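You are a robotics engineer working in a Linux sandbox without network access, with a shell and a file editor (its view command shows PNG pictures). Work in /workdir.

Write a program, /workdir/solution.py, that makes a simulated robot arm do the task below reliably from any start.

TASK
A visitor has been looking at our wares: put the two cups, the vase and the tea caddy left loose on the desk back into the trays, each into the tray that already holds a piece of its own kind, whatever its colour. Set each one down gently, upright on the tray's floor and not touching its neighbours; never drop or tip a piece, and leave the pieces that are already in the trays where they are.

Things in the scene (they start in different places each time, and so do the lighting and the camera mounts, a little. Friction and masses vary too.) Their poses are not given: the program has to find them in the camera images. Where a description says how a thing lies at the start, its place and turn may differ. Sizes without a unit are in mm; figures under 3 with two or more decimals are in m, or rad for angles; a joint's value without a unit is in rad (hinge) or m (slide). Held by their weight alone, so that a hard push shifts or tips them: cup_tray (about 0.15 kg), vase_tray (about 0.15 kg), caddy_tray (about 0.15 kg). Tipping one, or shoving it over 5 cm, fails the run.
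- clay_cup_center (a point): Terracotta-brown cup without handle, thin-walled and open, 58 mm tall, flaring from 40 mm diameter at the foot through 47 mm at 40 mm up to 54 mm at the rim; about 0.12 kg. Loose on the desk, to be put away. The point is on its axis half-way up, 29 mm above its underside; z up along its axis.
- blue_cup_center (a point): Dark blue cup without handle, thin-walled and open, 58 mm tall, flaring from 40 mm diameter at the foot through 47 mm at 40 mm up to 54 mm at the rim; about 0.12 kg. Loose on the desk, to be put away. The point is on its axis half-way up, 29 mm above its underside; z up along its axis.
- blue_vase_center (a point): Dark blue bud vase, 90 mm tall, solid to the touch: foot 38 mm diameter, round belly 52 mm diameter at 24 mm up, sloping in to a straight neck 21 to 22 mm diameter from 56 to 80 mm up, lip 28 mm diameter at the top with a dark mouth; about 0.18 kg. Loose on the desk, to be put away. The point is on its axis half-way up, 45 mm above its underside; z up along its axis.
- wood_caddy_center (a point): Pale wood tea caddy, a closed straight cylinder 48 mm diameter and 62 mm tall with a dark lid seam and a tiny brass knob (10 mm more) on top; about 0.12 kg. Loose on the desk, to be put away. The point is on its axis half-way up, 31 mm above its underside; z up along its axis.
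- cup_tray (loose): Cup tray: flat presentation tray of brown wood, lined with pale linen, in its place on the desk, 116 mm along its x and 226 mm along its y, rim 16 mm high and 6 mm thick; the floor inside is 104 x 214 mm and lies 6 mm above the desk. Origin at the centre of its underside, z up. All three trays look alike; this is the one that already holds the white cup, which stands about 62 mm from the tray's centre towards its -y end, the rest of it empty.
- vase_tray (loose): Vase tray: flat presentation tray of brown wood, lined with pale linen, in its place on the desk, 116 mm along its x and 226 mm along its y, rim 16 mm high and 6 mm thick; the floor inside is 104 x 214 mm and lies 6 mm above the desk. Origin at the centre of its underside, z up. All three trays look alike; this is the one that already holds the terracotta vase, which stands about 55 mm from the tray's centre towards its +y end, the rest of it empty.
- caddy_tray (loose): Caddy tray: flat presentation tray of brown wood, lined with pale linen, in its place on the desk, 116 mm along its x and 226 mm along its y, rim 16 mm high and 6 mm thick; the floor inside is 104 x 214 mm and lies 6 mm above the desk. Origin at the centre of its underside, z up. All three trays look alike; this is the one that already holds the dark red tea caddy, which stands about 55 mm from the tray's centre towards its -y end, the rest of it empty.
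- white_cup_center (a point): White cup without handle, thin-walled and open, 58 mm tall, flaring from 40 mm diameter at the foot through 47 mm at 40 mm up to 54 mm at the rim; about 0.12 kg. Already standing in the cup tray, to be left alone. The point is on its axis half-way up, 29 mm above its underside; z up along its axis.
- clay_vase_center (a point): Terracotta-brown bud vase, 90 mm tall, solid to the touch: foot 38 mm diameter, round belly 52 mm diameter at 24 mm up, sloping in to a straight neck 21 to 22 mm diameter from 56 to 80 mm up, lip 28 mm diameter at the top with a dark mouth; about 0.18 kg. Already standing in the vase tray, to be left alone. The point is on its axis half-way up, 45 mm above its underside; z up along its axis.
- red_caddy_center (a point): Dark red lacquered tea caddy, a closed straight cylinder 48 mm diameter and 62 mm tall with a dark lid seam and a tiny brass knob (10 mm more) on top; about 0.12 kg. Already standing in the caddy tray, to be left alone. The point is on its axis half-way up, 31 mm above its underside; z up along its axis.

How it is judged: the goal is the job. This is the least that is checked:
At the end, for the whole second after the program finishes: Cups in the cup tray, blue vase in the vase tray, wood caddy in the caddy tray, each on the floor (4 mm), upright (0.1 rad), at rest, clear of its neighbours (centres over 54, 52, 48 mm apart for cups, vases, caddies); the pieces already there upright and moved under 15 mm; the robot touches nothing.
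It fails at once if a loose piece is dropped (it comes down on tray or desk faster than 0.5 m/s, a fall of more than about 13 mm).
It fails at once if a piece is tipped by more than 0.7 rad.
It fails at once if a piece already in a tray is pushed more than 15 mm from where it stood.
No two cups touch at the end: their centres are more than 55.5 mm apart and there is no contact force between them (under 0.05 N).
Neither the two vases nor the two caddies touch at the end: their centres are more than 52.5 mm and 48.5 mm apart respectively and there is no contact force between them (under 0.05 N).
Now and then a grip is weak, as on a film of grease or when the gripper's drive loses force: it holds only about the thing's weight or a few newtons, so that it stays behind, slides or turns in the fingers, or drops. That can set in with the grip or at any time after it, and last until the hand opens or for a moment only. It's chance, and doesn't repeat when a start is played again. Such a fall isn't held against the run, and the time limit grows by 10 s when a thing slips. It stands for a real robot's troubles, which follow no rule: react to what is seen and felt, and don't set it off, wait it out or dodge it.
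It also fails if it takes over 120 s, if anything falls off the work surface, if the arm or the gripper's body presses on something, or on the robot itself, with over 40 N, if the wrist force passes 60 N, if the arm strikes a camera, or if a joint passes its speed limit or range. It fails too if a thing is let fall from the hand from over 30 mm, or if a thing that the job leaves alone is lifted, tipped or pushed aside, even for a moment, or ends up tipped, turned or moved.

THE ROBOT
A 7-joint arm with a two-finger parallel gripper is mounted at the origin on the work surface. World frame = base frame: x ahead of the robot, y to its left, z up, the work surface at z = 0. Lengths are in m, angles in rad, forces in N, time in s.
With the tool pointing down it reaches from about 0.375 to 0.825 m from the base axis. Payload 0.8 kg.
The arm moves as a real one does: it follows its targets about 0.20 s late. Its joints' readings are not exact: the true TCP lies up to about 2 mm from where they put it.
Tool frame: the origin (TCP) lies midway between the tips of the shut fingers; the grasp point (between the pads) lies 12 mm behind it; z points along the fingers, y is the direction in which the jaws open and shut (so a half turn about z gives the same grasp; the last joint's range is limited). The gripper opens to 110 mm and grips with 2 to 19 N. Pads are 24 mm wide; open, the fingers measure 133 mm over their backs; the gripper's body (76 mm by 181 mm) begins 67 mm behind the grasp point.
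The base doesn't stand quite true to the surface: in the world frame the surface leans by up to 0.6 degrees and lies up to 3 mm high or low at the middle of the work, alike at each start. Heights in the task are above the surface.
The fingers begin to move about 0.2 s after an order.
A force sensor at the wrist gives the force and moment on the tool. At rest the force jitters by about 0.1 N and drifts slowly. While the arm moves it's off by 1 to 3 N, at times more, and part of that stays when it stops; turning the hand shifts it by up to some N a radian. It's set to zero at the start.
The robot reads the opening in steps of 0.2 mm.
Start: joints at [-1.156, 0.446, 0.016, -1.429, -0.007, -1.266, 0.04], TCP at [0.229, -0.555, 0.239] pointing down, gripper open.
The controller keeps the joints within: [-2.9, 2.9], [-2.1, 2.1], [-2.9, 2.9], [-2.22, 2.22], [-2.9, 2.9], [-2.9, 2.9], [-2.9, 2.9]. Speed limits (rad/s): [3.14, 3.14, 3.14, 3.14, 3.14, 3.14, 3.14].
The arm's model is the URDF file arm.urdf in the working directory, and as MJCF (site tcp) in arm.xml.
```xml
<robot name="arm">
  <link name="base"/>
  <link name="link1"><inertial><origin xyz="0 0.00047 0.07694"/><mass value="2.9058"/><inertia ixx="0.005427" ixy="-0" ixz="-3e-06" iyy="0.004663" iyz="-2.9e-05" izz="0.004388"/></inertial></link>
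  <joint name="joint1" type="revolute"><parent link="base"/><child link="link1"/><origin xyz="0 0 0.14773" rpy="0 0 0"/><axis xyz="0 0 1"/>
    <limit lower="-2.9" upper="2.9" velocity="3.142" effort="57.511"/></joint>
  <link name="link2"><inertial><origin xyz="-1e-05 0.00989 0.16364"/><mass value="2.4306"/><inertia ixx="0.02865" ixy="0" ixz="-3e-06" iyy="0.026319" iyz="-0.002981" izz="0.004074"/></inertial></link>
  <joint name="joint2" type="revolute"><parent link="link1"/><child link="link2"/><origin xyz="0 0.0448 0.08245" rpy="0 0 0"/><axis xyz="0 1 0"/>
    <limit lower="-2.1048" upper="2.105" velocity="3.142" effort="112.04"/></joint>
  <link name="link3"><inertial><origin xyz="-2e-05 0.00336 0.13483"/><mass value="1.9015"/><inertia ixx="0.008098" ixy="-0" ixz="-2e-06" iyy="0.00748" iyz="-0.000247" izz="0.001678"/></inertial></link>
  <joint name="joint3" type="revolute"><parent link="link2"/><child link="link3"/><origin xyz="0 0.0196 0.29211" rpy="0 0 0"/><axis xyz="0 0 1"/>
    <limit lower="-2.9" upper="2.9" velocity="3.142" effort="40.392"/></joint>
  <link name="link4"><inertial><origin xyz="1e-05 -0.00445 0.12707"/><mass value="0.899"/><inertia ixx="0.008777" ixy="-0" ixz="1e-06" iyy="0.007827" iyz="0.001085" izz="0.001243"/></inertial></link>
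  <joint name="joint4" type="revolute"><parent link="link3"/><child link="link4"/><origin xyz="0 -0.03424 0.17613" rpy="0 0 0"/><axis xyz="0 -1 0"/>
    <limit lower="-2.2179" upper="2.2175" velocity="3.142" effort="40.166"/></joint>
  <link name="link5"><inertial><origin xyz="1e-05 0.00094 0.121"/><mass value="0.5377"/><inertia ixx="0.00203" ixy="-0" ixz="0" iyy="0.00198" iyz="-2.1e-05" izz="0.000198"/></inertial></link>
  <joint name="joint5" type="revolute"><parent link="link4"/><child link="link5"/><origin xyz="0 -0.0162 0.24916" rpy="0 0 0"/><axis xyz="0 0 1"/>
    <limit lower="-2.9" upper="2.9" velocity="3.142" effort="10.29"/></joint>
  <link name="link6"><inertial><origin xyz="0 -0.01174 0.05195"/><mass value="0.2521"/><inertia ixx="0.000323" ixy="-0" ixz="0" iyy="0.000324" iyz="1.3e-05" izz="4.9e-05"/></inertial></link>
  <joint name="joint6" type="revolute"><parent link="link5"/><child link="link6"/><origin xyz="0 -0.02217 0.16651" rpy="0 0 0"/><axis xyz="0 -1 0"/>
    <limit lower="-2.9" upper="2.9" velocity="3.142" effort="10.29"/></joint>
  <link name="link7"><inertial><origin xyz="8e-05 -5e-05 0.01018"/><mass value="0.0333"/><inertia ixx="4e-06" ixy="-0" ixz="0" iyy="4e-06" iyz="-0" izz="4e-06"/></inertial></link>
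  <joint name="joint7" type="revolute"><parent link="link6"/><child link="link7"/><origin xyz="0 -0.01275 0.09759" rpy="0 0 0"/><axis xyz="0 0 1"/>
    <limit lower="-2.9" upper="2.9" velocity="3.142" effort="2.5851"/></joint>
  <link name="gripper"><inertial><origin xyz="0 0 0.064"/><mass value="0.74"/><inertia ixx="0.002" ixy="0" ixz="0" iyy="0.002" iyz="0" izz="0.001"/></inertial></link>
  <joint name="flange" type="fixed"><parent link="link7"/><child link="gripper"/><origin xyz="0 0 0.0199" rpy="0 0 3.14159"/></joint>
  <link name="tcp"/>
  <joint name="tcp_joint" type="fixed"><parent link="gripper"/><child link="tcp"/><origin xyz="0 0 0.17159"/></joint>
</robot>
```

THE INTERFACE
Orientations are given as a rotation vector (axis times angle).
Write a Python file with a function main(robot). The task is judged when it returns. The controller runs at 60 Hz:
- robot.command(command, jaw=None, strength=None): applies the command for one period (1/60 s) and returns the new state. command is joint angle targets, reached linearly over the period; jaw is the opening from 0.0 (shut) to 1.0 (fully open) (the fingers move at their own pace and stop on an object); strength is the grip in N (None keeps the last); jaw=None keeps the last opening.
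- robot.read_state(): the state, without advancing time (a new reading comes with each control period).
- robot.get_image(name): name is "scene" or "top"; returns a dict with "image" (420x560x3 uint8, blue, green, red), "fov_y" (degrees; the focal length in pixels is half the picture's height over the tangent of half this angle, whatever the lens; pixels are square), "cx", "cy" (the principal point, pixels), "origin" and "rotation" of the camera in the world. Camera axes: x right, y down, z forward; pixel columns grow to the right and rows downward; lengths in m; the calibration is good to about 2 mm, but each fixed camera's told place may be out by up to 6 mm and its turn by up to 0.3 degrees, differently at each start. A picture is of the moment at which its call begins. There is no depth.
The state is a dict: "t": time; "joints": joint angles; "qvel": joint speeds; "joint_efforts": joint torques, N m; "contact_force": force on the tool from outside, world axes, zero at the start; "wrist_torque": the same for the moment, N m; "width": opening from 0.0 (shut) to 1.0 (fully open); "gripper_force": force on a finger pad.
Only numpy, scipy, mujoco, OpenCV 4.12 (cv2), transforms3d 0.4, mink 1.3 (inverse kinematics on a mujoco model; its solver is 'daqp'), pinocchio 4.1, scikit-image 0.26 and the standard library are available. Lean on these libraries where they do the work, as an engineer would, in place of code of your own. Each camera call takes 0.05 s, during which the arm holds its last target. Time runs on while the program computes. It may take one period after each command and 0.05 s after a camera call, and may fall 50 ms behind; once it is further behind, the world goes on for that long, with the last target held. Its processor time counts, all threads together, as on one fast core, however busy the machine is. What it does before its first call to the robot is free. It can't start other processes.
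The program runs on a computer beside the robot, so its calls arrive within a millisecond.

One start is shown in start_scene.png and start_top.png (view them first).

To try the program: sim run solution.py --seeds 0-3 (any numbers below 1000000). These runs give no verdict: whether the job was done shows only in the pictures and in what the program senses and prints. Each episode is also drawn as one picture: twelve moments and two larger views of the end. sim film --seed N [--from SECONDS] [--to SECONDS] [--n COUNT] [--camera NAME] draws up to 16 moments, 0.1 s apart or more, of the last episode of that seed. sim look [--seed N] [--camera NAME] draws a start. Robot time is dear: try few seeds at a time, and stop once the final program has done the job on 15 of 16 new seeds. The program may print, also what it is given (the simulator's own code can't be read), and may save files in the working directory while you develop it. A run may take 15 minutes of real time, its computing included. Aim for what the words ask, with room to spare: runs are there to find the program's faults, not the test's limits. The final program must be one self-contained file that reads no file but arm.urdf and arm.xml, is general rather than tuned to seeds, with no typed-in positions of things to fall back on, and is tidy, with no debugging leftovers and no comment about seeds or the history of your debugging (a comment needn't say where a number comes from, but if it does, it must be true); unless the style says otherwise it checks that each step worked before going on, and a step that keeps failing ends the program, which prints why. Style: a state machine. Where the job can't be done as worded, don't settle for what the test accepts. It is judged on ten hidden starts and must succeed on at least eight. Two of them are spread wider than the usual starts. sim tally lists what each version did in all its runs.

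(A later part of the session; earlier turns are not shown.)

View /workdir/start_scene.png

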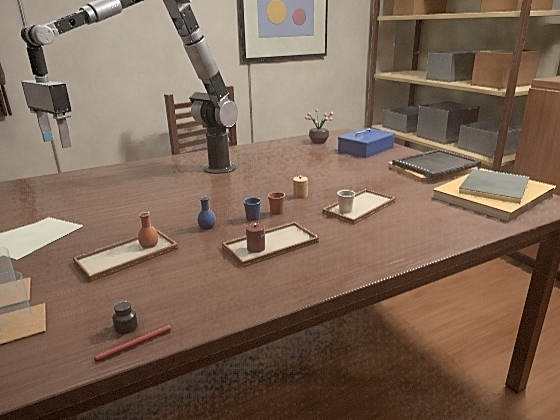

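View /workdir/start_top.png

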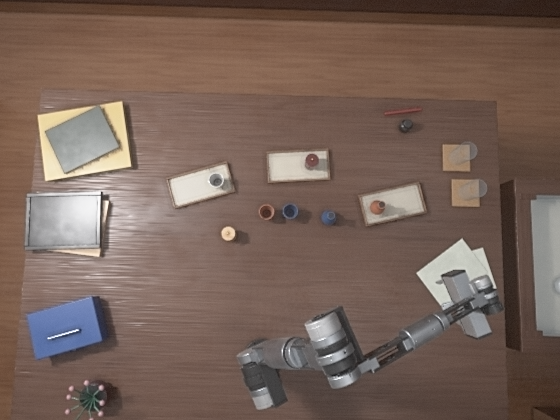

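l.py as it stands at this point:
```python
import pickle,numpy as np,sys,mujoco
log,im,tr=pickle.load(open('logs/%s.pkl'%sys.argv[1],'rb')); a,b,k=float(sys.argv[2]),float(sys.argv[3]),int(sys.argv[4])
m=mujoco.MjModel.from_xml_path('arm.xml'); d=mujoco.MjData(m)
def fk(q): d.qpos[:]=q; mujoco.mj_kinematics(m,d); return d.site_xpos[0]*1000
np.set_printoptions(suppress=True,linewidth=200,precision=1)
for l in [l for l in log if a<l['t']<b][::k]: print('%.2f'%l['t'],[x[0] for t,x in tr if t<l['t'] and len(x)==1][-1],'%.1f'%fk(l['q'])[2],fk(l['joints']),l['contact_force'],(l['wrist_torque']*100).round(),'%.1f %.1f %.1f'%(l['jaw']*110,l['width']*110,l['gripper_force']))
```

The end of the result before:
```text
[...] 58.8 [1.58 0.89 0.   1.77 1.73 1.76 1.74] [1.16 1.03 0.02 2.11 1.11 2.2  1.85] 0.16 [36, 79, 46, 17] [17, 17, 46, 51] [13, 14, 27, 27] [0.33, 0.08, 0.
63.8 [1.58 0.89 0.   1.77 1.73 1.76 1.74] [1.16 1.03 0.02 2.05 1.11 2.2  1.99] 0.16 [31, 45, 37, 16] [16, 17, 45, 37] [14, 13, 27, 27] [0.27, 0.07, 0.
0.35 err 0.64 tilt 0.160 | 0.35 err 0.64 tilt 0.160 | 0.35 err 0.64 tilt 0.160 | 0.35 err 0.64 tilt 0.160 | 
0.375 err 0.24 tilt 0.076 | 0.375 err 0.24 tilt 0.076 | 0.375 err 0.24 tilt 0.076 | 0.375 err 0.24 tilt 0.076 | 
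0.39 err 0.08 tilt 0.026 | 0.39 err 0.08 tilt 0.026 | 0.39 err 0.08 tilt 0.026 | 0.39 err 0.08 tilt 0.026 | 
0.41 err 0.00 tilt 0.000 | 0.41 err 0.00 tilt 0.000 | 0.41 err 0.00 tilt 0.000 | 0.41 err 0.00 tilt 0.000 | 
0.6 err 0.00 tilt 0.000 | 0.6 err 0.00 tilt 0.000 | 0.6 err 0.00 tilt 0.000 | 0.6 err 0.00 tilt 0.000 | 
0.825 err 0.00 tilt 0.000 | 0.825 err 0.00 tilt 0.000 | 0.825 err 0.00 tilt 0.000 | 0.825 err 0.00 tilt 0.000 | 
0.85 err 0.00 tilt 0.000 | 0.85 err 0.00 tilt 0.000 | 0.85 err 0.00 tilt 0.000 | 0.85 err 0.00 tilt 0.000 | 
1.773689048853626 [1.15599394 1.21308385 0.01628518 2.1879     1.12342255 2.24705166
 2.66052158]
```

```bash
cd /workdir; md5sum solution.py; sim run solution.py --seeds 2000-2003 | tee f1.txt | grep -v fetching
```

```text
437dc36d09f099ddf08b0195572194ae  solution.py
seed 2000: ran (71.94 s, 1.34 s of it while the program computed)
  peaks (forces smoothed over 0.04 s; joint_speed as a share of its limit): {'wrist_N': 2.38, 'joint_speed': 0.54}
  printed:
     24.0 s  the clay cup stands in its tray, 79 mm from the next piece and 11 mm from the rim
     38.5 s  the wood caddy stands in its tray, 52 mm from the next piece and 27 mm from the rim
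     54.2 s  the blue vase stands in its tray, 47 mm from the next piece and 26 mm from the rim
     70.4 s  the blue cup stands in its tray, 13 mm from the next piece and 16 mm from the rim
     70.4 s  all four pieces stand in their trays
seed 2001: ran (69.89 s, 1.44 s of it while the program computed)
  peaks (forces smoothed over 0.04 s; joint_speed as a share of its limit): {'wrist_N': 2.66, 'joint_speed': 0.54}
  printed:
     23.5 s  the blue cup stands in its tray, 80 mm from the next piece and 16 mm from the rim
     36.1 s  the wood caddy stands in its tray, 41 mm from the next piece and 28 mm from the rim
     52.6 s  the blue vase stands in its tray, 43 mm from the next piece and 25 mm from the rim
     68.3 s  the clay cup stands in its tray, 17 mm from the next piece and 16 mm from the rim
     68.3 s  all four pieces stand in their trays
seed 2002: ran (70.35 s, 0.95 s of it while the program computed)
  peaks (forces smoothed over 0.04 s; joint_speed as a share of its limit): {'wrist_N': 3.4, 'joint_speed': 0.54}
  printed:
     21.8 s  the clay cup stands in its tray, 74 mm from the next piece and 14 mm from the rim
     38.0 s  the blue vase stands in its tray, 45 mm from the next piece and 26 mm from the rim
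     52.5 s  the wood caddy stands in its tray, 47 mm from the next piece and 27 mm from the rim
     68.8 s  the blue cup stands in its tray, 13 mm from the next piece and 10 mm from the rim
     68.8 s  all four pieces stand in their trays
seed 2003: ran (74.01 s, 1.32 s of it while the program computed)
  peaks (forces smoothed over 0.04 s; joint_speed as a share of its limit): {'wrist_N': 2.46, 'joint_speed': 0.54}
  printed:
     26.2 s  the blue vase stands in its tray, 36 mm from the next piece and 25 mm from the rim
     42.5 s  the wood caddy stands in its tray, 51 mm from the next piece and 26 mm from the rim
     57.8 s  the blue cup stands in its tray, 18 mm from the next piece and 16 mm from the rim
     72.4 s  the clay cup stands in its tray, 17 mm from the next piece and 13 mm from the rim
     72.4 s  all four pieces stand in their trays
seed 2000 drawn, picture: /workdir/pics/film_37_2000.png
seed 2001 drawn, picture: /workdir/pics/film_37_2001.png
seed 2002 drawn, picture: /workdir/pics/film_37_2002.png
seed 2003 drawn, picture: /workdir/pics/film_37_2003.png
4 run
```

```bash
cd /workdir; sim run solution.py --seeds 2004-2007 | tee f2.txt | grep -v -e fetching -e drawn; cat > ends.py <<'E'
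import cv2,glob,sys,numpy as np
R=[]
for s in range(int(sys.argv[1]),int(sys.argv[2])+1):
    a=cv2.imread(sorted(glob.glob('pics/film_*_%d.png'%s))[-1])[675:]
    r=cv2.resize(np.hstack([a[135:295,110:500],a[150:310,660:1080]]),None,fx=1.2,fy=1.2,interpolation=cv2.INTER_CUBIC); cv2.putText(r,str(s),(3,15),0,.5,(0,255,255)); R.append(r)
cv2.imwrite('z.png',np.vstack([np.hstack(R[i:i+2]) for i in range(0,len(R),2)]))
E
python ends.py 2000 2007
```

View /workdir/z.png

```text
seed 2004: ran (71.93 s, 1.17 s of it while the program computed)
  peaks (forces smoothed over 0.04 s; joint_speed as a share of its limit): {'wrist_N': 4.43, 'joint_speed': 0.54}
  printed:
     23.2 s  the wood caddy stands in its tray, 61 mm from the next piece and 27 mm from the rim
     40.2 s  the blue vase stands in its tray, 53 mm from the next piece and 27 mm from the rim
     55.2 s  the clay cup stands in its tray, 21 mm from the next piece and 15 mm from the rim
     70.4 s  the blue cup stands in its tray, 17 mm from the next piece and 14 mm from the rim
     70.4 s  all four pieces stand in their trays
seed 2005: ran (77.68 s, 0.98 s of it while the program computed)
  peaks (forces smoothed over 0.04 s; joint_speed as a share of its limit): {'wrist_N': 2.44, 'joint_speed': 0.54}
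  printed:
     22.6 s  the wood caddy stands in its tray, 38 mm from the next piece and 25 mm from the rim
     36.8 s  the clay cup stands in its tray, 20 mm from the next piece and 15 mm from the rim
     53.1 s  the blue vase stands in its tray, 55 mm from the next piece and 26 mm from the rim
     58.9 s  the blue cup slid out of the fingers
     76.1 s  the blue cup stands in its tray, 18 mm from the next piece and 13 mm from the rim
     76.1 s  all four pieces stand in their trays
seed 2006: ran (74.26 s, 1.11 s of it while the program computed)
  peaks (forces smoothed over 0.04 s; joint_speed as a share of its limit): {'wrist_N': 2.22, 'joint_speed': 0.54}
  printed:
     24.5 s  the blue vase stands in its tray, 56 mm from the next piece and 24 mm from the rim
     43.9 s  the wood caddy stands in its tray, 44 mm from the next piece and 27 mm from the rim
     57.8 s  the blue cup stands in its tray, 18 mm from the next piece and 15 mm from the rim
     72.7 s  the clay cup stands in its tray, 18 mm from the next piece and 13 mm from the rim
     72.7 s  all four pieces stand in their trays
seed 2007: ran (81.5 s, 1.5 s of it while the program computed)
  peaks (forces smoothed over 0.04 s; joint_speed as a share of its limit): {'wrist_N': 3.46, 'joint_speed': 0.54}
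  printed:
     13.6 s  the blue cup slid out of the fingers
     33.8 s  the clay cup stands in its tray, 81 mm from the next piece and 19 mm from the rim
     49.7 s  the blue vase stands in its tray, 42 mm from the next piece and 24 mm from the rim
     64.2 s  the wood caddy stands in its tray, 45 mm from the next piece and 26 mm from the rim
     79.9 s  the blue cup stands in its tray, 17 mm from the next piece and 12 mm from the rim
     79.9 s  all four pieces stand in their trays
4 run
```

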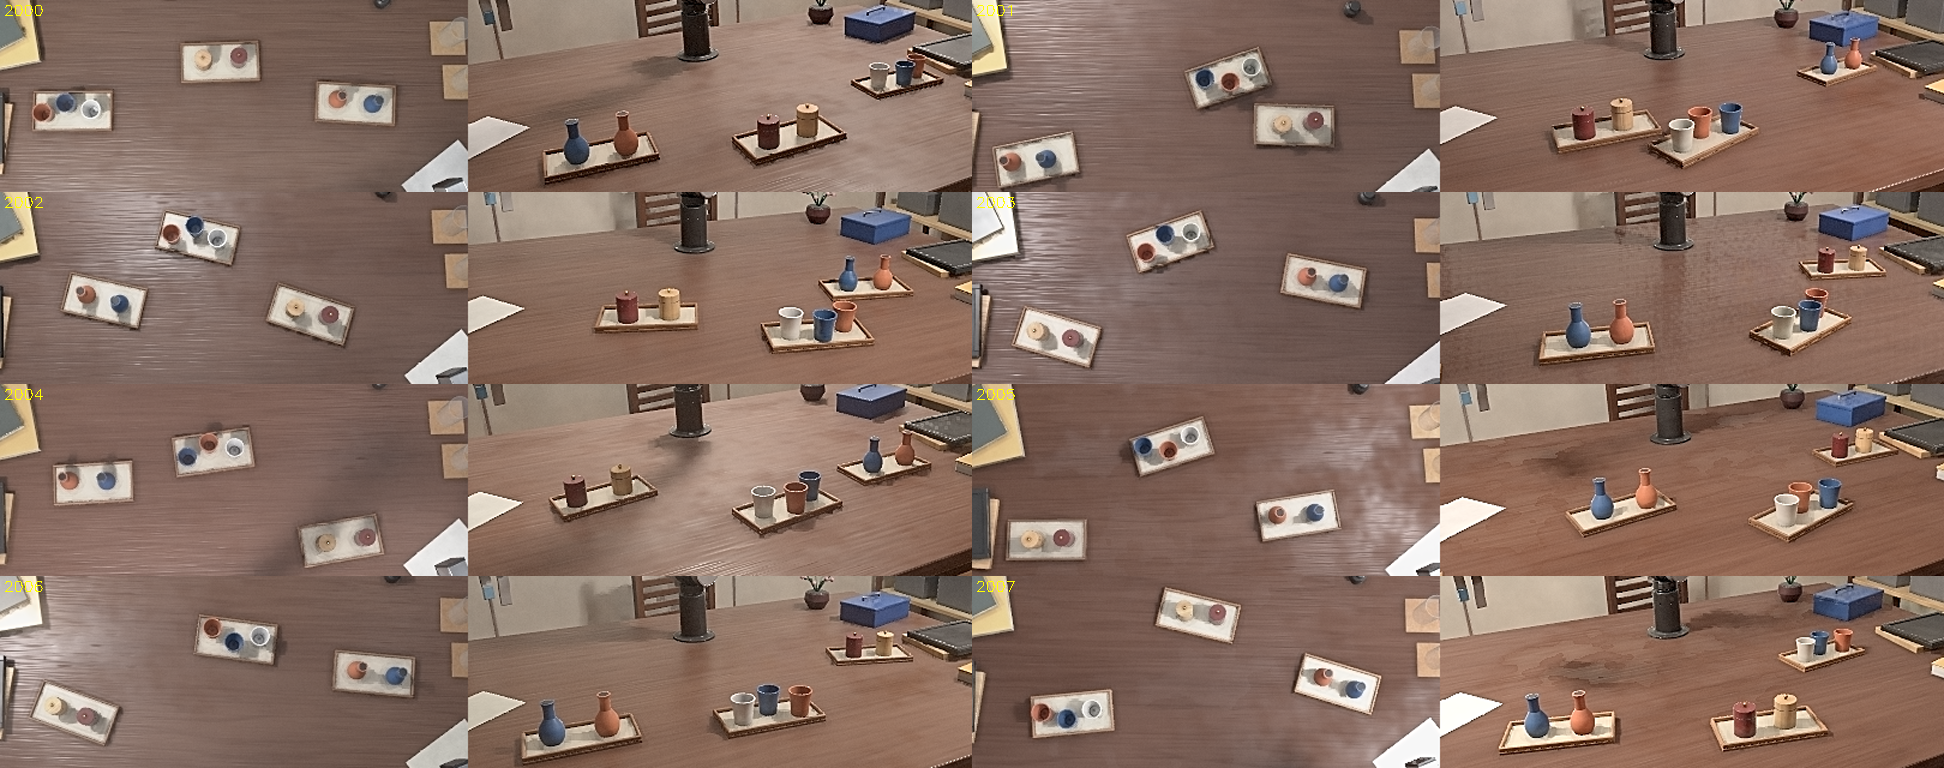

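```bash
cd /workdir; sim film --seed 2007 --from 11.9 --to 14.1 --n 12 --camera scene; sim run solution.py --seeds 2008-2011 | tee f3.txt | grep -v -e fetching -e drawn; ls -t pics/part*
```

```text
picture: /workdir/pics/part_1_2007.png
seed 2008: ran (71.74 s, 1.04 s of it while the program computed)
  peaks (forces smoothed over 0.04 s; joint_speed as a share of its limit): {'wrist_N': 2.62, 'joint_speed': 0.54}
  printed:
     23.1 s  the blue cup stands in its tray, 74 mm from the next piece and 13 mm from the rim
     36.6 s  the wood caddy stands in its tray, 46 mm from the next piece and 26 mm from the rim
     51.5 s  the blue vase stands in its tray, 37 mm from the next piece and 25 mm from the rim
     70.2 s  the clay cup stands in its tray, 13 mm from the next piece and 13 mm from the rim
     70.2 s  all four pieces stand in their trays
seed 2009: ran (70.19 s, 1.06 s of it while the program computed)
  peaks (forces smoothed over 0.04 s; joint_speed as a share of its limit): {'wrist_N': 2.67, 'joint_speed': 0.54}
  printed:
     21.9 s  the wood caddy stands in its tray, 37 mm from the next piece and 26 mm from the rim
     41.0 s  the blue vase stands in its tray, 41 mm from the next piece and 26 mm from the rim
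     54.4 s  the blue cup stands in its tray, 17 mm from the next piece and 14 mm from the rim
     68.6 s  the clay cup stands in its tray, 16 mm from the next piece and 9 mm from the rim
     68.6 s  all four pieces stand in their trays
seed 2010: ran (70.74 s, 0.97 s of it while the program computed)
  peaks (forces smoothed over 0.04 s; joint_speed as a share of its limit): {'wrist_N': 2.54, 'joint_speed': 0.54}
  printed:
     22.2 s  the clay cup stands in its tray, 21 mm from the next piece and 14 mm from the rim
     37.3 s  the blue vase stands in its tray, 50 mm from the next piece and 26 mm from the rim
     54.0 s  the wood caddy stands in its tray, 38 mm from the next piece and 26 mm from the rim
     69.2 s  the blue cup stands in its tray, 17 mm from the next piece and 11 mm from the rim
     69.2 s  all four pieces stand in their trays
seed 2011: ran (74.61 s, 1.06 s of it while the program computed)
  peaks (forces smoothed over 0.04 s; joint_speed as a share of its limit): {'wrist_N': 2.79, 'joint_speed': 0.54}
  printed:
     23.3 s  the clay cup stands in its tray, 77 mm from the next piece and 12 mm from the rim
     38.6 s  the blue vase stands in its tray, 42 mm from the next piece and 24 mm from the rim
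     56.3 s  the wood caddy stands in its tray, 41 mm from the next piece and 26 mm from the rim
     73.0 s  the blue cup stands in its tray, 17 mm from the next piece and 18 mm from the rim
     73.0 s  all four pieces stand in their trays
4 run
pics/part_1_2007.png
pics/part_0_13.png
```

View /workdir/pics/part_1_2007.png

```bash
cd /workdir; sim run solution.py --seeds 2012-2015 | tee f4.txt | grep -v -e fetching -e drawn; python ends.py 2008 2015
```

View /workdir/z.png

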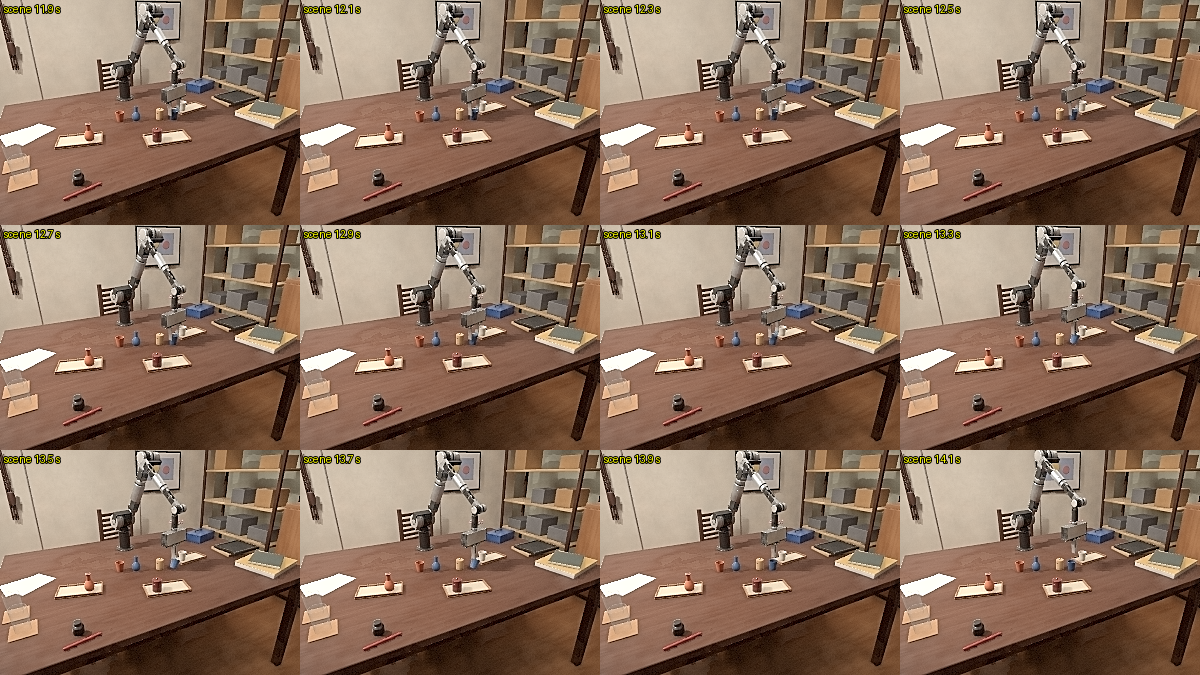

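```text
seed 2012: ran (72.62 s, 1.05 s of it while the program computed)
  peaks (forces smoothed over 0.04 s; joint_speed as a share of its limit): {'wrist_N': 6.16, 'joint_speed': 0.54}
  printed:
     22.6 s  the blue vase stands in its tray, 35 mm from the next piece and 27 mm from the rim
     40.0 s  the clay cup stands in its tray, 81 mm from the next piece and 12 mm from the rim
     54.8 s  the wood caddy stands in its tray, 48 mm from the next piece and 27 mm from the rim
     71.0 s  the blue cup stands in its tray, 16 mm from the next piece and 16 mm from the rim
     71.0 s  all four pieces stand in their trays
seed 2013: ran (80.6 s, 1.33 s of it while the program computed)
  peaks (forces smoothed over 0.04 s; joint_speed as a share of its limit): {'wrist_N': 4.27, 'joint_speed': 0.54}
  printed:
     38.2 s  the wood caddy stands in its tray, 55 mm from the next piece and 27 mm from the rim
     51.9 s  the clay cup stands in its tray, 21 mm from the next piece and 18 mm from the rim
     67.4 s  the blue vase stands in its tray, 44 mm from the next piece and 27 mm from the rim
     78.9 s  the blue cup stands in its tray, 15 mm from the next piece and 14 mm from the rim
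     78.9 s  all four pieces stand in their trays
seed 2014: ran (74.04 s, 1.04 s of it while the program computed)
  peaks (forces smoothed over 0.04 s; joint_speed as a share of its limit): {'wrist_N': 2.89, 'joint_speed': 0.54}
  printed:
     24.6 s  the blue vase stands in its tray, 35 mm from the next piece and 25 mm from the rim
     43.6 s  the wood caddy stands in its tray, 43 mm from the next piece and 26 mm from the rim
     57.2 s  the clay cup stands in its tray, 18 mm from the next piece and 16 mm from the rim
     72.5 s  the blue cup stands in its tray, 17 mm from the next piece and 14 mm from the rim
     72.5 s  all four pieces stand in their trays
seed 2015: ran (68.62 s, 1.15 s of it while the program computed)
  peaks (forces smoothed over 0.04 s; joint_speed as a share of its limit): {'wrist_N': 3.19, 'joint_speed': 0.54}
  printed:
     22.4 s  the wood caddy stands in its tray, 58 mm from the next piece and 27 mm from the rim
     37.2 s  the blue vase stands in its tray, 34 mm from the next piece and 26 mm from the rim
     51.2 s  the clay cup stands in its tray, 81 mm from the next piece and 17 mm from the rim
     67.0 s  the blue cup stands in its tray, 14 mm from the next piece and 17 mm from the rim
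     67.0 s  all four pieces stand in their trays
4 run
```

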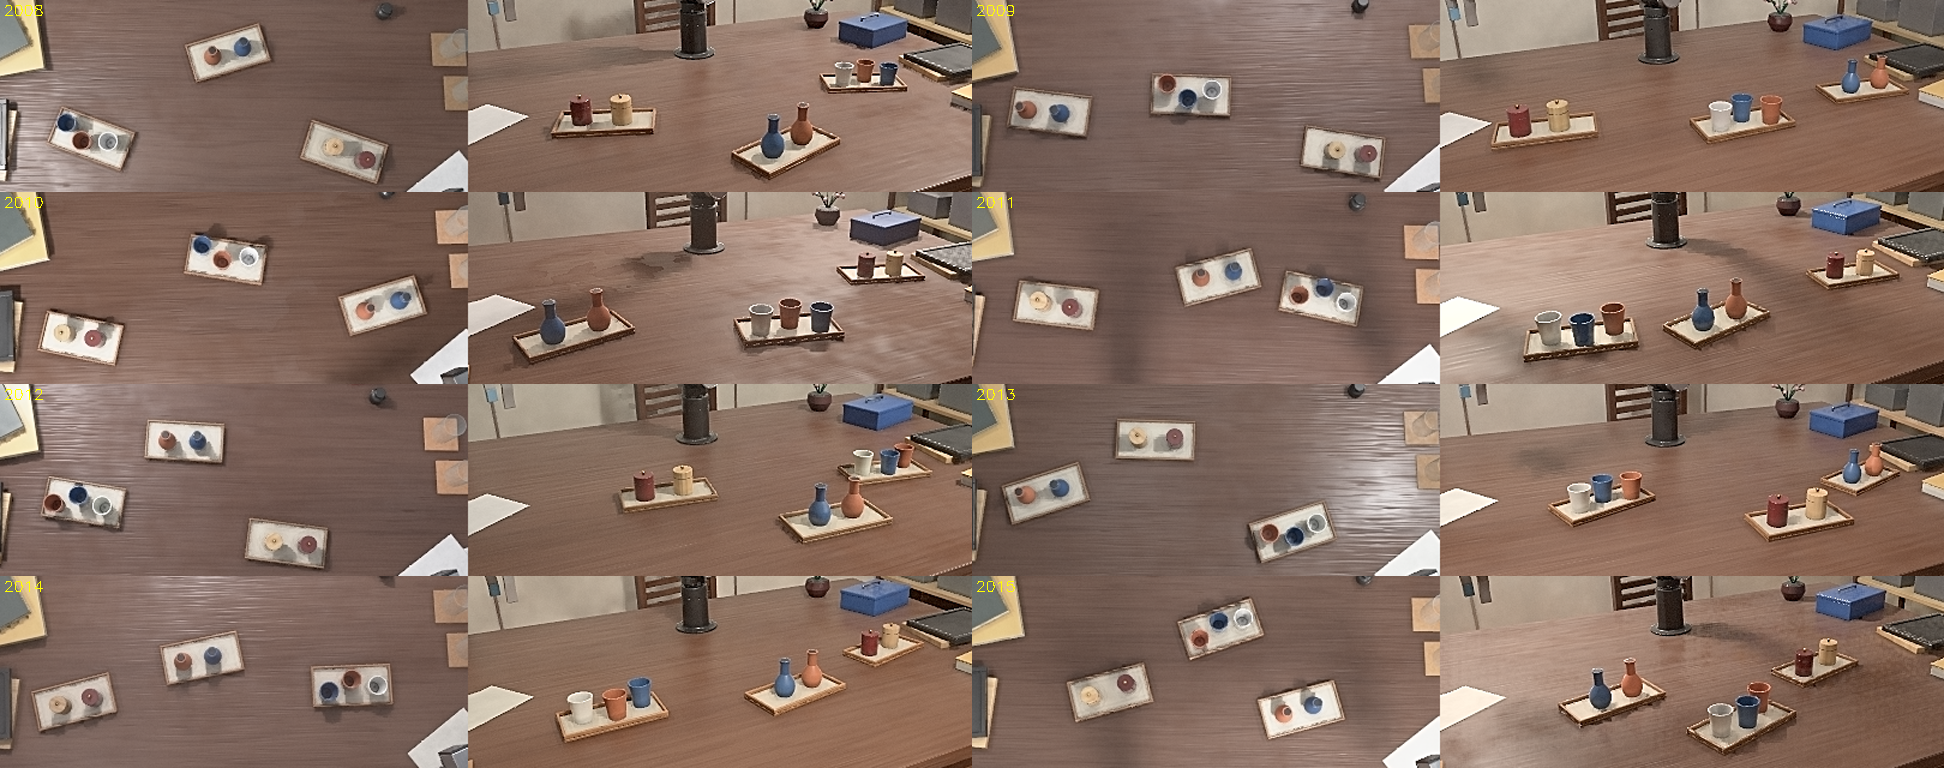

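```bash
cd /workdir; grep -A12 'seed 2013: ran' f4.txt; sim film --seed 2007 --from 12.6 --to 14.4 --n 4 --camera scene; sim film --seed 2013 --from 18 --to 21 --n 4 --camera scene; cp pics/film_*_2013.png old2013.png;  (sim run dev.py --seeds 2007; sim run dev.py --seeds 2013) | grep -v -e survey -e 'stands in' | cut -c1-220
```

```text
seed 2013: ran (80.6 s, 1.33 s of it while the program computed)
  peaks (forces smoothed over 0.04 s; joint_speed as a share of its limit): {'wrist_N': 4.27, 'joint_speed': 0.54}
  printed:
      7.3 s  fetching the blue cup
     22.6 s  fetching the wood caddy
     38.2 s  the wood caddy stands in its tray, 55 mm from the next piece and 27 mm from the rim
     38.2 s  fetching the clay cup
     51.9 s  the clay cup stands in its tray, 21 mm from the next piece and 18 mm from the rim
     51.9 s  fetching the blue vase
     67.4 s  the blue vase stands in its tray, 44 mm from the next piece and 27 mm from the rim
     67.4 s  fetching the blue cup
     78.9 s  the blue cup stands in its tray, 15 mm from the next piece and 14 mm from the rim
     78.9 s  all four pieces stand in their trays
picture: /workdir/pics/part_2_2007.png
picture: /workdir/pics/part_3_2013.png
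seed 2007: ran (71.1 s, 1.12 s of it while the program computed)
  peaks (forces smoothed over 0.04 s; joint_speed as a share of its limit): {'wrist_N': 3.49, 'joint_speed': 0.54}
  printed:
       3.5 mark top [-0.2 -1.8] 0.85
       3.5 mark scene [-1.8 -0.8] 0.72
       7.3 mark top [-0.5 -1. ] 0.85
       7.3 mark scene [-1.8 -2. ] 0.69
          clay cup 385,-175 0.80/0.55 | blue cup 520,124 0.77/0.67 | blue vase 419,-82 0.57/0.63 | wood cadd 474,53 0.64/0.52 | white cup 432,245 0.41/0.52 | clay vase 537,-391 0.53/0.57 | red caddy 707,-91 0.52/0.54
          gaps [ 46.4 151.9  34.   66.8  46.4 192.8  34.  128.3]
      7.3 s  fetching the blue cup
       7.3 room 34.04 [422.6 382.6]
       12.3 width 52.03 11.79 [ 0.1 -0.6  1.1]
       19.0 touch 0.38 4.07 52.03
       22.8 miss [ 0.1 -0.5] ('blue', [0.36, 0.05, 0.05, 0.04, 0.04], [0.8, 0.23, 0.35, 0.21, 0.24])
          clay cup 385,-175 0.80/0.55 | blue cup 423,382 0.68/0.63 | blue vase 420,-82 0.57/0.63 | wood cadd 474,53 0.64/0.51 | white cup 432,245 0.41/0.52 | clay vase 537,-391 0.53/0.58 | red caddy 707,-91 0.52/0.54
          gaps [ 46.1 151.9  83.   19.   46.1 192.5  95.7 129.2]
     22.8 s  fetching the blue vase
       22.8 room 31.88 [ 506.1 -479.9]
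       27.6 width 21.35 12.92 [-0.2 -0.   1.4]
       36.2 touch -0.63 2.01 21.35
       38.7 miss [-2.8  1.3] ('blue', [0.31, 0.05, 0.05, 0.04, 0.04], [0.71, 0.33, 0.29, 0.2, 0.22])
          clay cup 385,-175 0.80/0.55 | blue cup 423,382 0.68/0.63 | blue vase 503,-479 0.51/0.61 | wood cadd 474,53 0.63/0.51 | white cup 432,245 0.41/0.52 | clay vase 537,-391 0.52/0.57 | red caddy 707,-91 0.52/0.54
          gaps [193.7 151.9  83.3  18.8  42.2  24.4 145.7 129.2]
     38.7 s  fetching the wood caddy
       38.7 room 43.46 [718.8   0.9]
       43.6 width 47.89 12.0 [-0.3 -0.4  0.3]
       49.9 touch 0.05 2.45 47.89
       53.2 miss [-1.9  0.5] ('wood', [0.23, 0.06, 0.06], [0.59, 0.39, 0.31])
          clay cup 385,-175 0.80/0.55 | blue cup 423,382 0.68/0.63 | blue vase 503,-479 0.51/0.61 | wood cadd 717,1 0.35/0.53 | white cup 432,245 0.41/0.52 | clay vase 537,-391 0.52/0.58 | red caddy 707,-91 0.52/0.55
          gaps [210.8 151.9  83.4  18.7  42.2  24.4  44.9  26.1]
     53.2 s  fetching the clay cup
       53.2 room 17.35 [405.8 312.9]
       57.6 width 52.03 12.0 [-0.2 -0.3  0.2]
       65.8 touch 0.9 4.71 52.03
       69.4 miss [-2.  -1.7] ('clay', [0.42, 0.11, 0.1, 0.1], [0.73, 0.43, 0.31, 0.36])
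          clay cup 404,311 0.60/0.56 | blue cup 423,382 0.67/0.64 | blue vase 503,-479 0.51/0.61 | wood cadd 717,1 0.35/0.53 | white cup 432,245 0.43/0.52 | clay vase 537,-391 0.52/0.57 | red caddy 707,-91 0.51/0.55
          gaps [17.8 12.4 19.6 18.8 42.2 24.4 44.9 26. ]
     69.4 s  all four pieces stand in their trays
    log 3176587
seed 2007 drawn, picture: /workdir/pics/film_50_2007.png
1 run
seed 2013: ran (69.19 s, 1.11 s of it while the program computed)
  peaks (forces smoothed over 0.04 s; joint_speed as a share of its limit): {'wrist_N': 9.06, 'joint_speed': 0.54}
  printed:
       3.5 mark top [ 1.5 -0.2] 0.83
       3.5 mark scene [-1.8  0. ] 0.75
       7.3 mark top [ 1.2 -0.5] 0.83
       7.3 mark scene [-0.8 -0.8] 0.65
          clay cup 447,-68 0.78/0.53 | blue cup 506,138 0.68/0.63 | blue vase 426,267 0.54/0.59 | wood cadd 527,-227 0.58/0.49 | white cup 445,-365 0.53/0.45 | clay vase 520,442 0.51/0.55 | red caddy 682,28 0.52/0.60
          gaps [126.7  88.7  99.6  99.7  99.6  53.2 110.3  39. ]
      7.3 s  fetching the blue cup
       7.3 room 21.23 [ 406.6 -300.6]
       12.3 width 53.07 11.75 [ 0.2 -0.1  1.7]
       20.2 touch -0.56 4.99 53.07
       22.8 miss [-0.5  0.3] ('blue', [0.36, 0.05, 0.05, 0.04, 0.04], [0.83, 0.28, 0.34, 0.2, 0.24])
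          clay cup 447,-68 0.78/0.53 | blue cup 406,-300 0.76/0.60 | blue vase 426,267 0.54/0.59 | wood cadd 527,-227 0.58/0.49 | white cup 445,-366 0.53/0.45 | clay vase 520,442 0.51/0.55 | red caddy 682,28 0.52/0.56
          gaps [126.7  88.7  21.7  14.3 146.4  52.6  90.6  39. ]
     22.8 s  fetching the wood caddy
       22.8 room 36.3 [685.2 129. ]
       27.4 width 47.89 12.0 [ 0.4 -0.3 -0.1]
       34.9 touch 0.49 2.82 47.89
       38.4 miss [-1.   2.1] ('wood', [0.22, 0.1, 0.07], [0.6, 0.45, 0.37])
          clay cup 447,-68 0.78/0.53 | blue cup 406,-300 0.76/0.60 | blue vase 426,267 0.54/0.59 | wood cadd 684,131 0.38/0.53 | white cup 445,-365 0.53/0.45 | clay vase 520,442 0.51/0.55 | red caddy 682,28 0.52/0.56
          gaps [181.4  88.7  21.8  14.1 146.8  53.   55.3  27. ]
     38.4 s  fetching the blue vase
       38.4 room 45.23 [541.9 347.6]
       43.7 width 21.35 13.73 [-0.4 -0.7  9.2]
       50.2 touch 0.8 2.62 21.35
       53.9 miss [-0.8  1. ] ('blue', [0.36, 0.05, 0.05, 0.04, 0.04], [0.72, 0.31, 0.3, 0.2, 0.2])
          clay cup 446,-68 0.78/0.53 | blue cup 406,-300 0.76/0.60 | blue vase 541,349 0.54/0.61 | wood cadd 684,131 0.38/0.52 | white cup 445,-365 0.53/0.45 | clay vase 520,442 0.51/0.56 | red caddy 682,28 0.52/0.56
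          gaps [181.4  88.7  21.6  14.2  44.   27.1  55.2  27. ]
     53.9 s  fetching the clay cup
       53.9 room 17.37 [ 418.3 -230. ]
       58.5 width 52.24 12.0 [ 0.2 -0.4  0.2]
       64.3 touch -0.16 5.63 52.24
       67.5 miss [ 1.5 -0.9] ('clay', [0.42, 0.11, 0.09, 0.08], [0.79, 0.42, 0.34, 0.39])
          clay cup 420,-231 0.75/0.53 | blue cup 406,-300 0.76/0.60 | blue vase 541,348 0.54/0.61 | wood cadd 684,131 0.38/0.52 | white cup 445,-366 0.53/0.45 | clay vase 520,442 0.51/0.56 | red caddy 682,28 0.52/0.56
          gaps [16.6 13.4 16.6 14.4 43.9 26.8 55.  26.9]
     67.5 s  all four pieces stand in their trays
    log 3072699
seed 2013 drawn, picture: /workdir/pics/film_51_2013.png
1 run
```

View /workdir/pics/part_2_2007.png

View /workdir/pics/part_3_2013.png

```bash
cd /workdir; sim tally; md5sum solution.py; grep -n -i -e dbg -e seed -e trace solution.py; grep -n 'to_local\|FINGER_HALF\|first_images' solution.py | wc -l; python l.py 3072699 43.1 44.3 5
```

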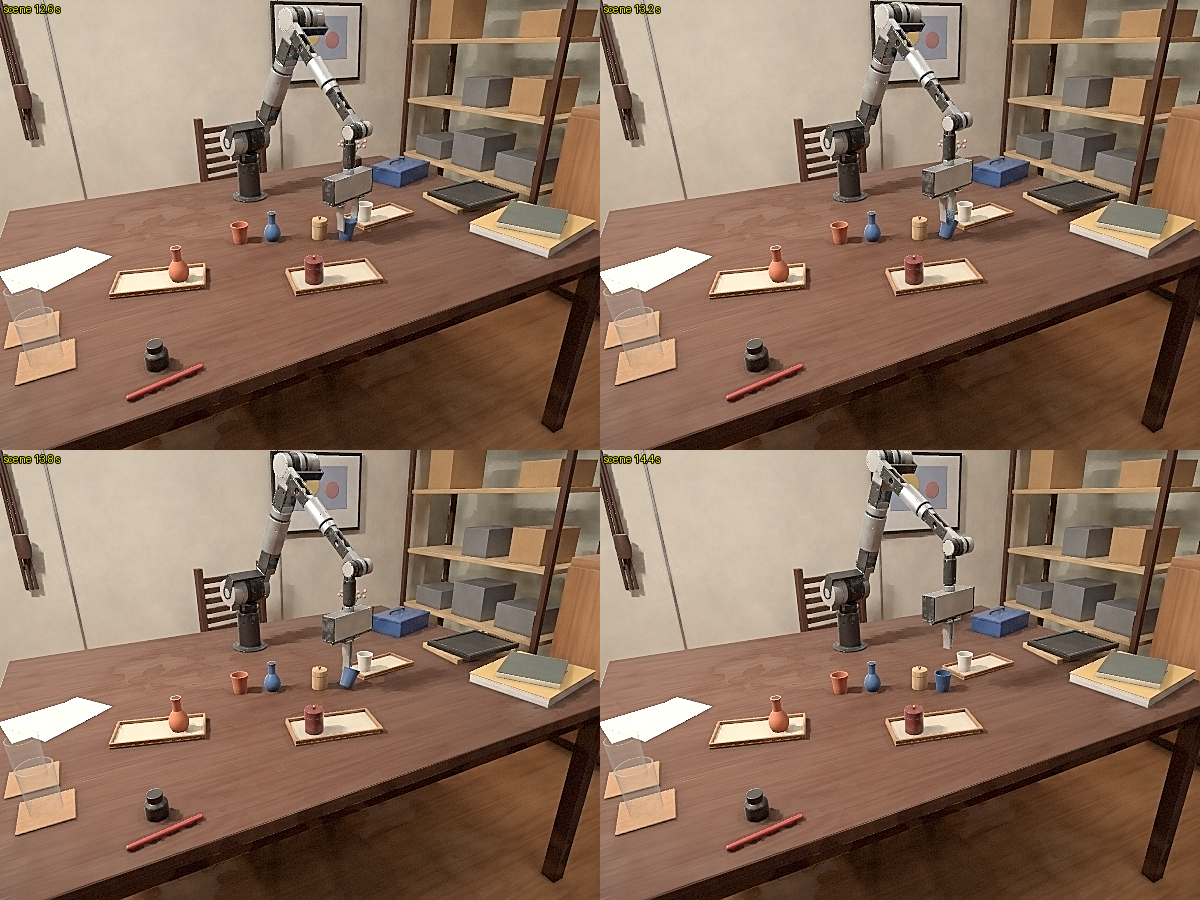

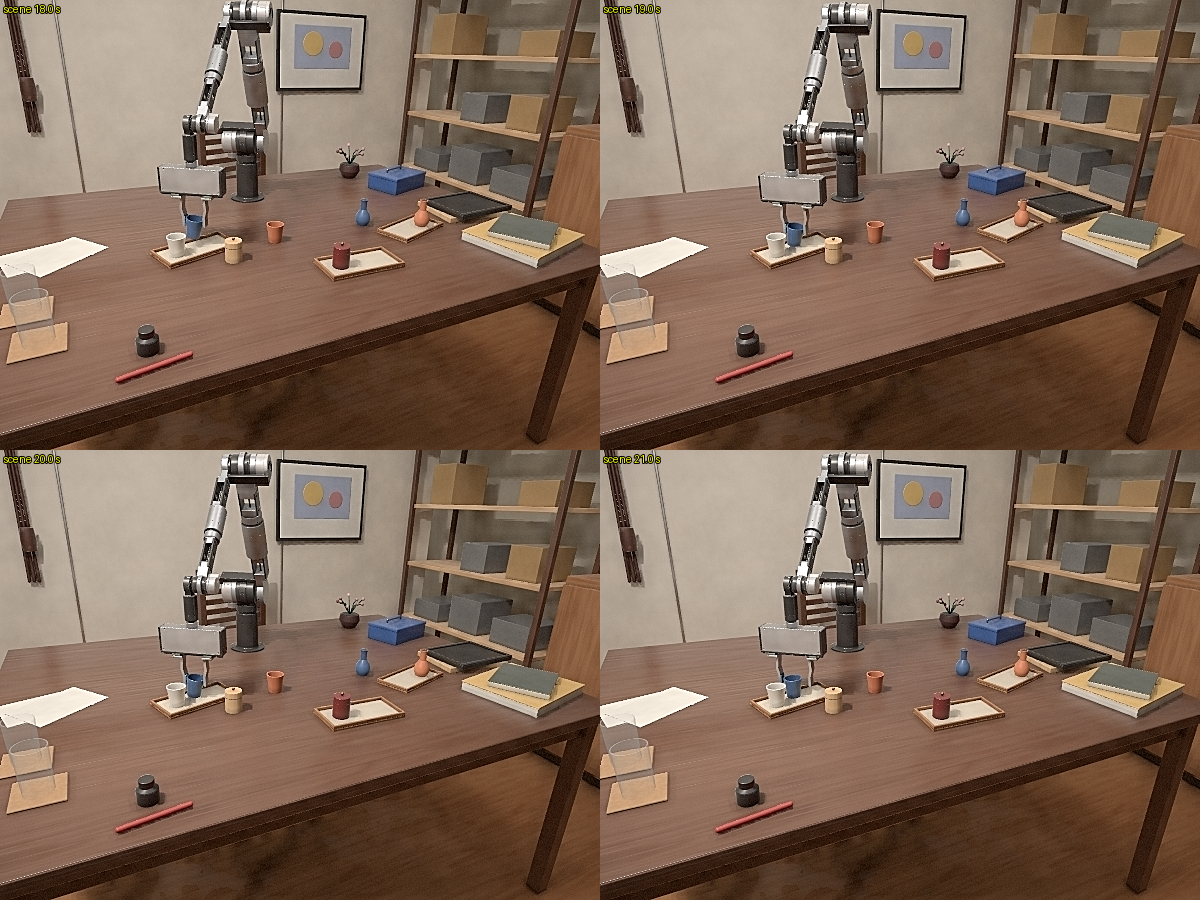

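```text
version 1, cap.py: 4 runs, on seeds 0-3; peak wrist force 0 N, highest fall 0 mm, largest shift of a thing to be left alone 0 mm
version 2, e1.py: 1 runs, on seeds 0; peak wrist force 1 N, highest fall 0 mm, largest shift of a thing to be left alone 0 mm
version 3, e1.py: 1 runs, on seeds 0; peak wrist force 0 N, highest fall 0 mm, largest shift of a thing to be left alone 0 mm
version 4, e2.py: 8 runs, on seeds 4-11; peak wrist force 0 N, highest fall 0 mm, largest shift of a thing to be left alone 0 mm
version 5, e2.py: 8 runs, on seeds 4-11; peak wrist force 1 N, highest fall 0 mm, largest shift of a thing to be left alone 0 mm
version 6, dev.py: 8 runs, on seeds 0-1,12-17; peak wrist force 5 N, highest fall 0 mm, largest shift of a thing to be left alone 0 mm
version 7, inj1.py: 1 runs, on seeds 126; peak wrist force 7 N, highest fall 31 mm, largest shift of a thing to be left alone 2 mm
version 8, inj1.py: 1 runs, on seeds 126; peak wrist force 2 N, highest fall 19 mm, largest shift of a thing to be left alone 0 mm
version 9, inj2.py: 1 runs, on seeds 137; peak wrist force 11 N, highest fall 22 mm, largest shift of a thing to be left alone 0 mm
version 10, solution.py as it stands: 16 runs, on seeds 2000-2015; peak wrist force 6 N, highest fall 1 mm, largest shift of a thing to be left alone 0 mm
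version 11, dev.py: 2 runs, on seeds 2007,2013; peak wrist force 9 N, highest fall 0 mm, largest shift of a thing to be left alone 0 mm
437dc36d09f099ddf08b0195572194ae  solution.py
661:    def solve(self, position, axes, seed):
662:        self.model.update(np.array(seed))
7
43.11 grip 54.4 [425.7 267.3  54.5] [ 0.5 -0.2  0.4] [ 2. -1. -2.] 23.0 32.8 0.0
43.19 grip 54.4 [425.7 267.2  54.5] [ 0.4 -0.1  0.4] [ 3. -0.  0.] 19.8 29.2 0.0
43.27 grip 54.4 [425.7 267.2  54.4] [ 0.8 -0.4  0.2] [-6. -5. -1.] 16.6 25.9 0.2
43.36 grip 54.4 [425.7 267.2  54.5] [ 0.9 -0.1 -0.2] [-2. -4. -1.] 0.0 22.6 1.0
43.44 grip 54.4 [425.6 267.2  54.4] [0.5 0.4 0. ] [ 9.  0. -1.] 0.0 21.8 9.5
43.52 grip 54.4 [425.8 267.2  54.6] [-0.1 -0.2  8.6] [-11.  13.  -2.] 0.0 21.4 13.7
43.61 grip 54.4 [425.8 267.3  54.6] [-0.3 -0.8  9.3] [-19.  11.  -1.] 0.0 21.4 13.7
43.69 grip 54.4 [425.8 267.3  54.6] [-0.4 -0.7  9.1] [-21.  11.  -1.] 0.0 21.4 13.7
43.77 lift 54.9 [425.8 267.3  54.6] [-0.4 -0.7  9.1] [-19.  12.  -2.] 0.0 21.4 13.7
43.86 lift 57.8 [425.7 267.3  54.6] [-0.4 -0.7  9.2] [-19.  11.  -1.] 0.0 21.4 13.7
43.94 lift 63.1 [425.6 267.2  54.6] [1.3 0.6 7.1] [  5. -18.  -1.] 0.0 21.4 13.4
44.02 lift 68.8 [424.  266.1  55.2] [-0.2  0.  -1.9] [ 1.  4. -1.] 0.0 21.4 13.8
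44.11 lift 74.5 [422.4 264.9  58.1] [ 0.1 -0.6 -2. ] [ 0. -4.  1.] 0.0 21.4 14.1
44.19 lift 80.3 [421.6 264.4  63.3] [ 0.1 -0.2 -2.4] [-0. -0. -2.] 0.0 21.4 14.1
44.27 lift 86.0 [422.9 265.2  70.2] [ 0.7  0.6 -2. ] [ 2. -2. -3.] 0.0 21.4 14.1
```

```bash
cd /workdir; mkdir -p scratch; for f in *; do case $f in solution.py|arm.urdf|arm.xml|start_scene.png|start_top.png|pics|scratch) ;; *) mv "$f" scratch/;; esac; done; ls; md5sum solution.py
```

```text
arm.urdf
arm.xml
pics
scratch
solution.py
start_scene.png
start_top.png
437dc36d09f099ddf08b0195572194ae  solution.py
```

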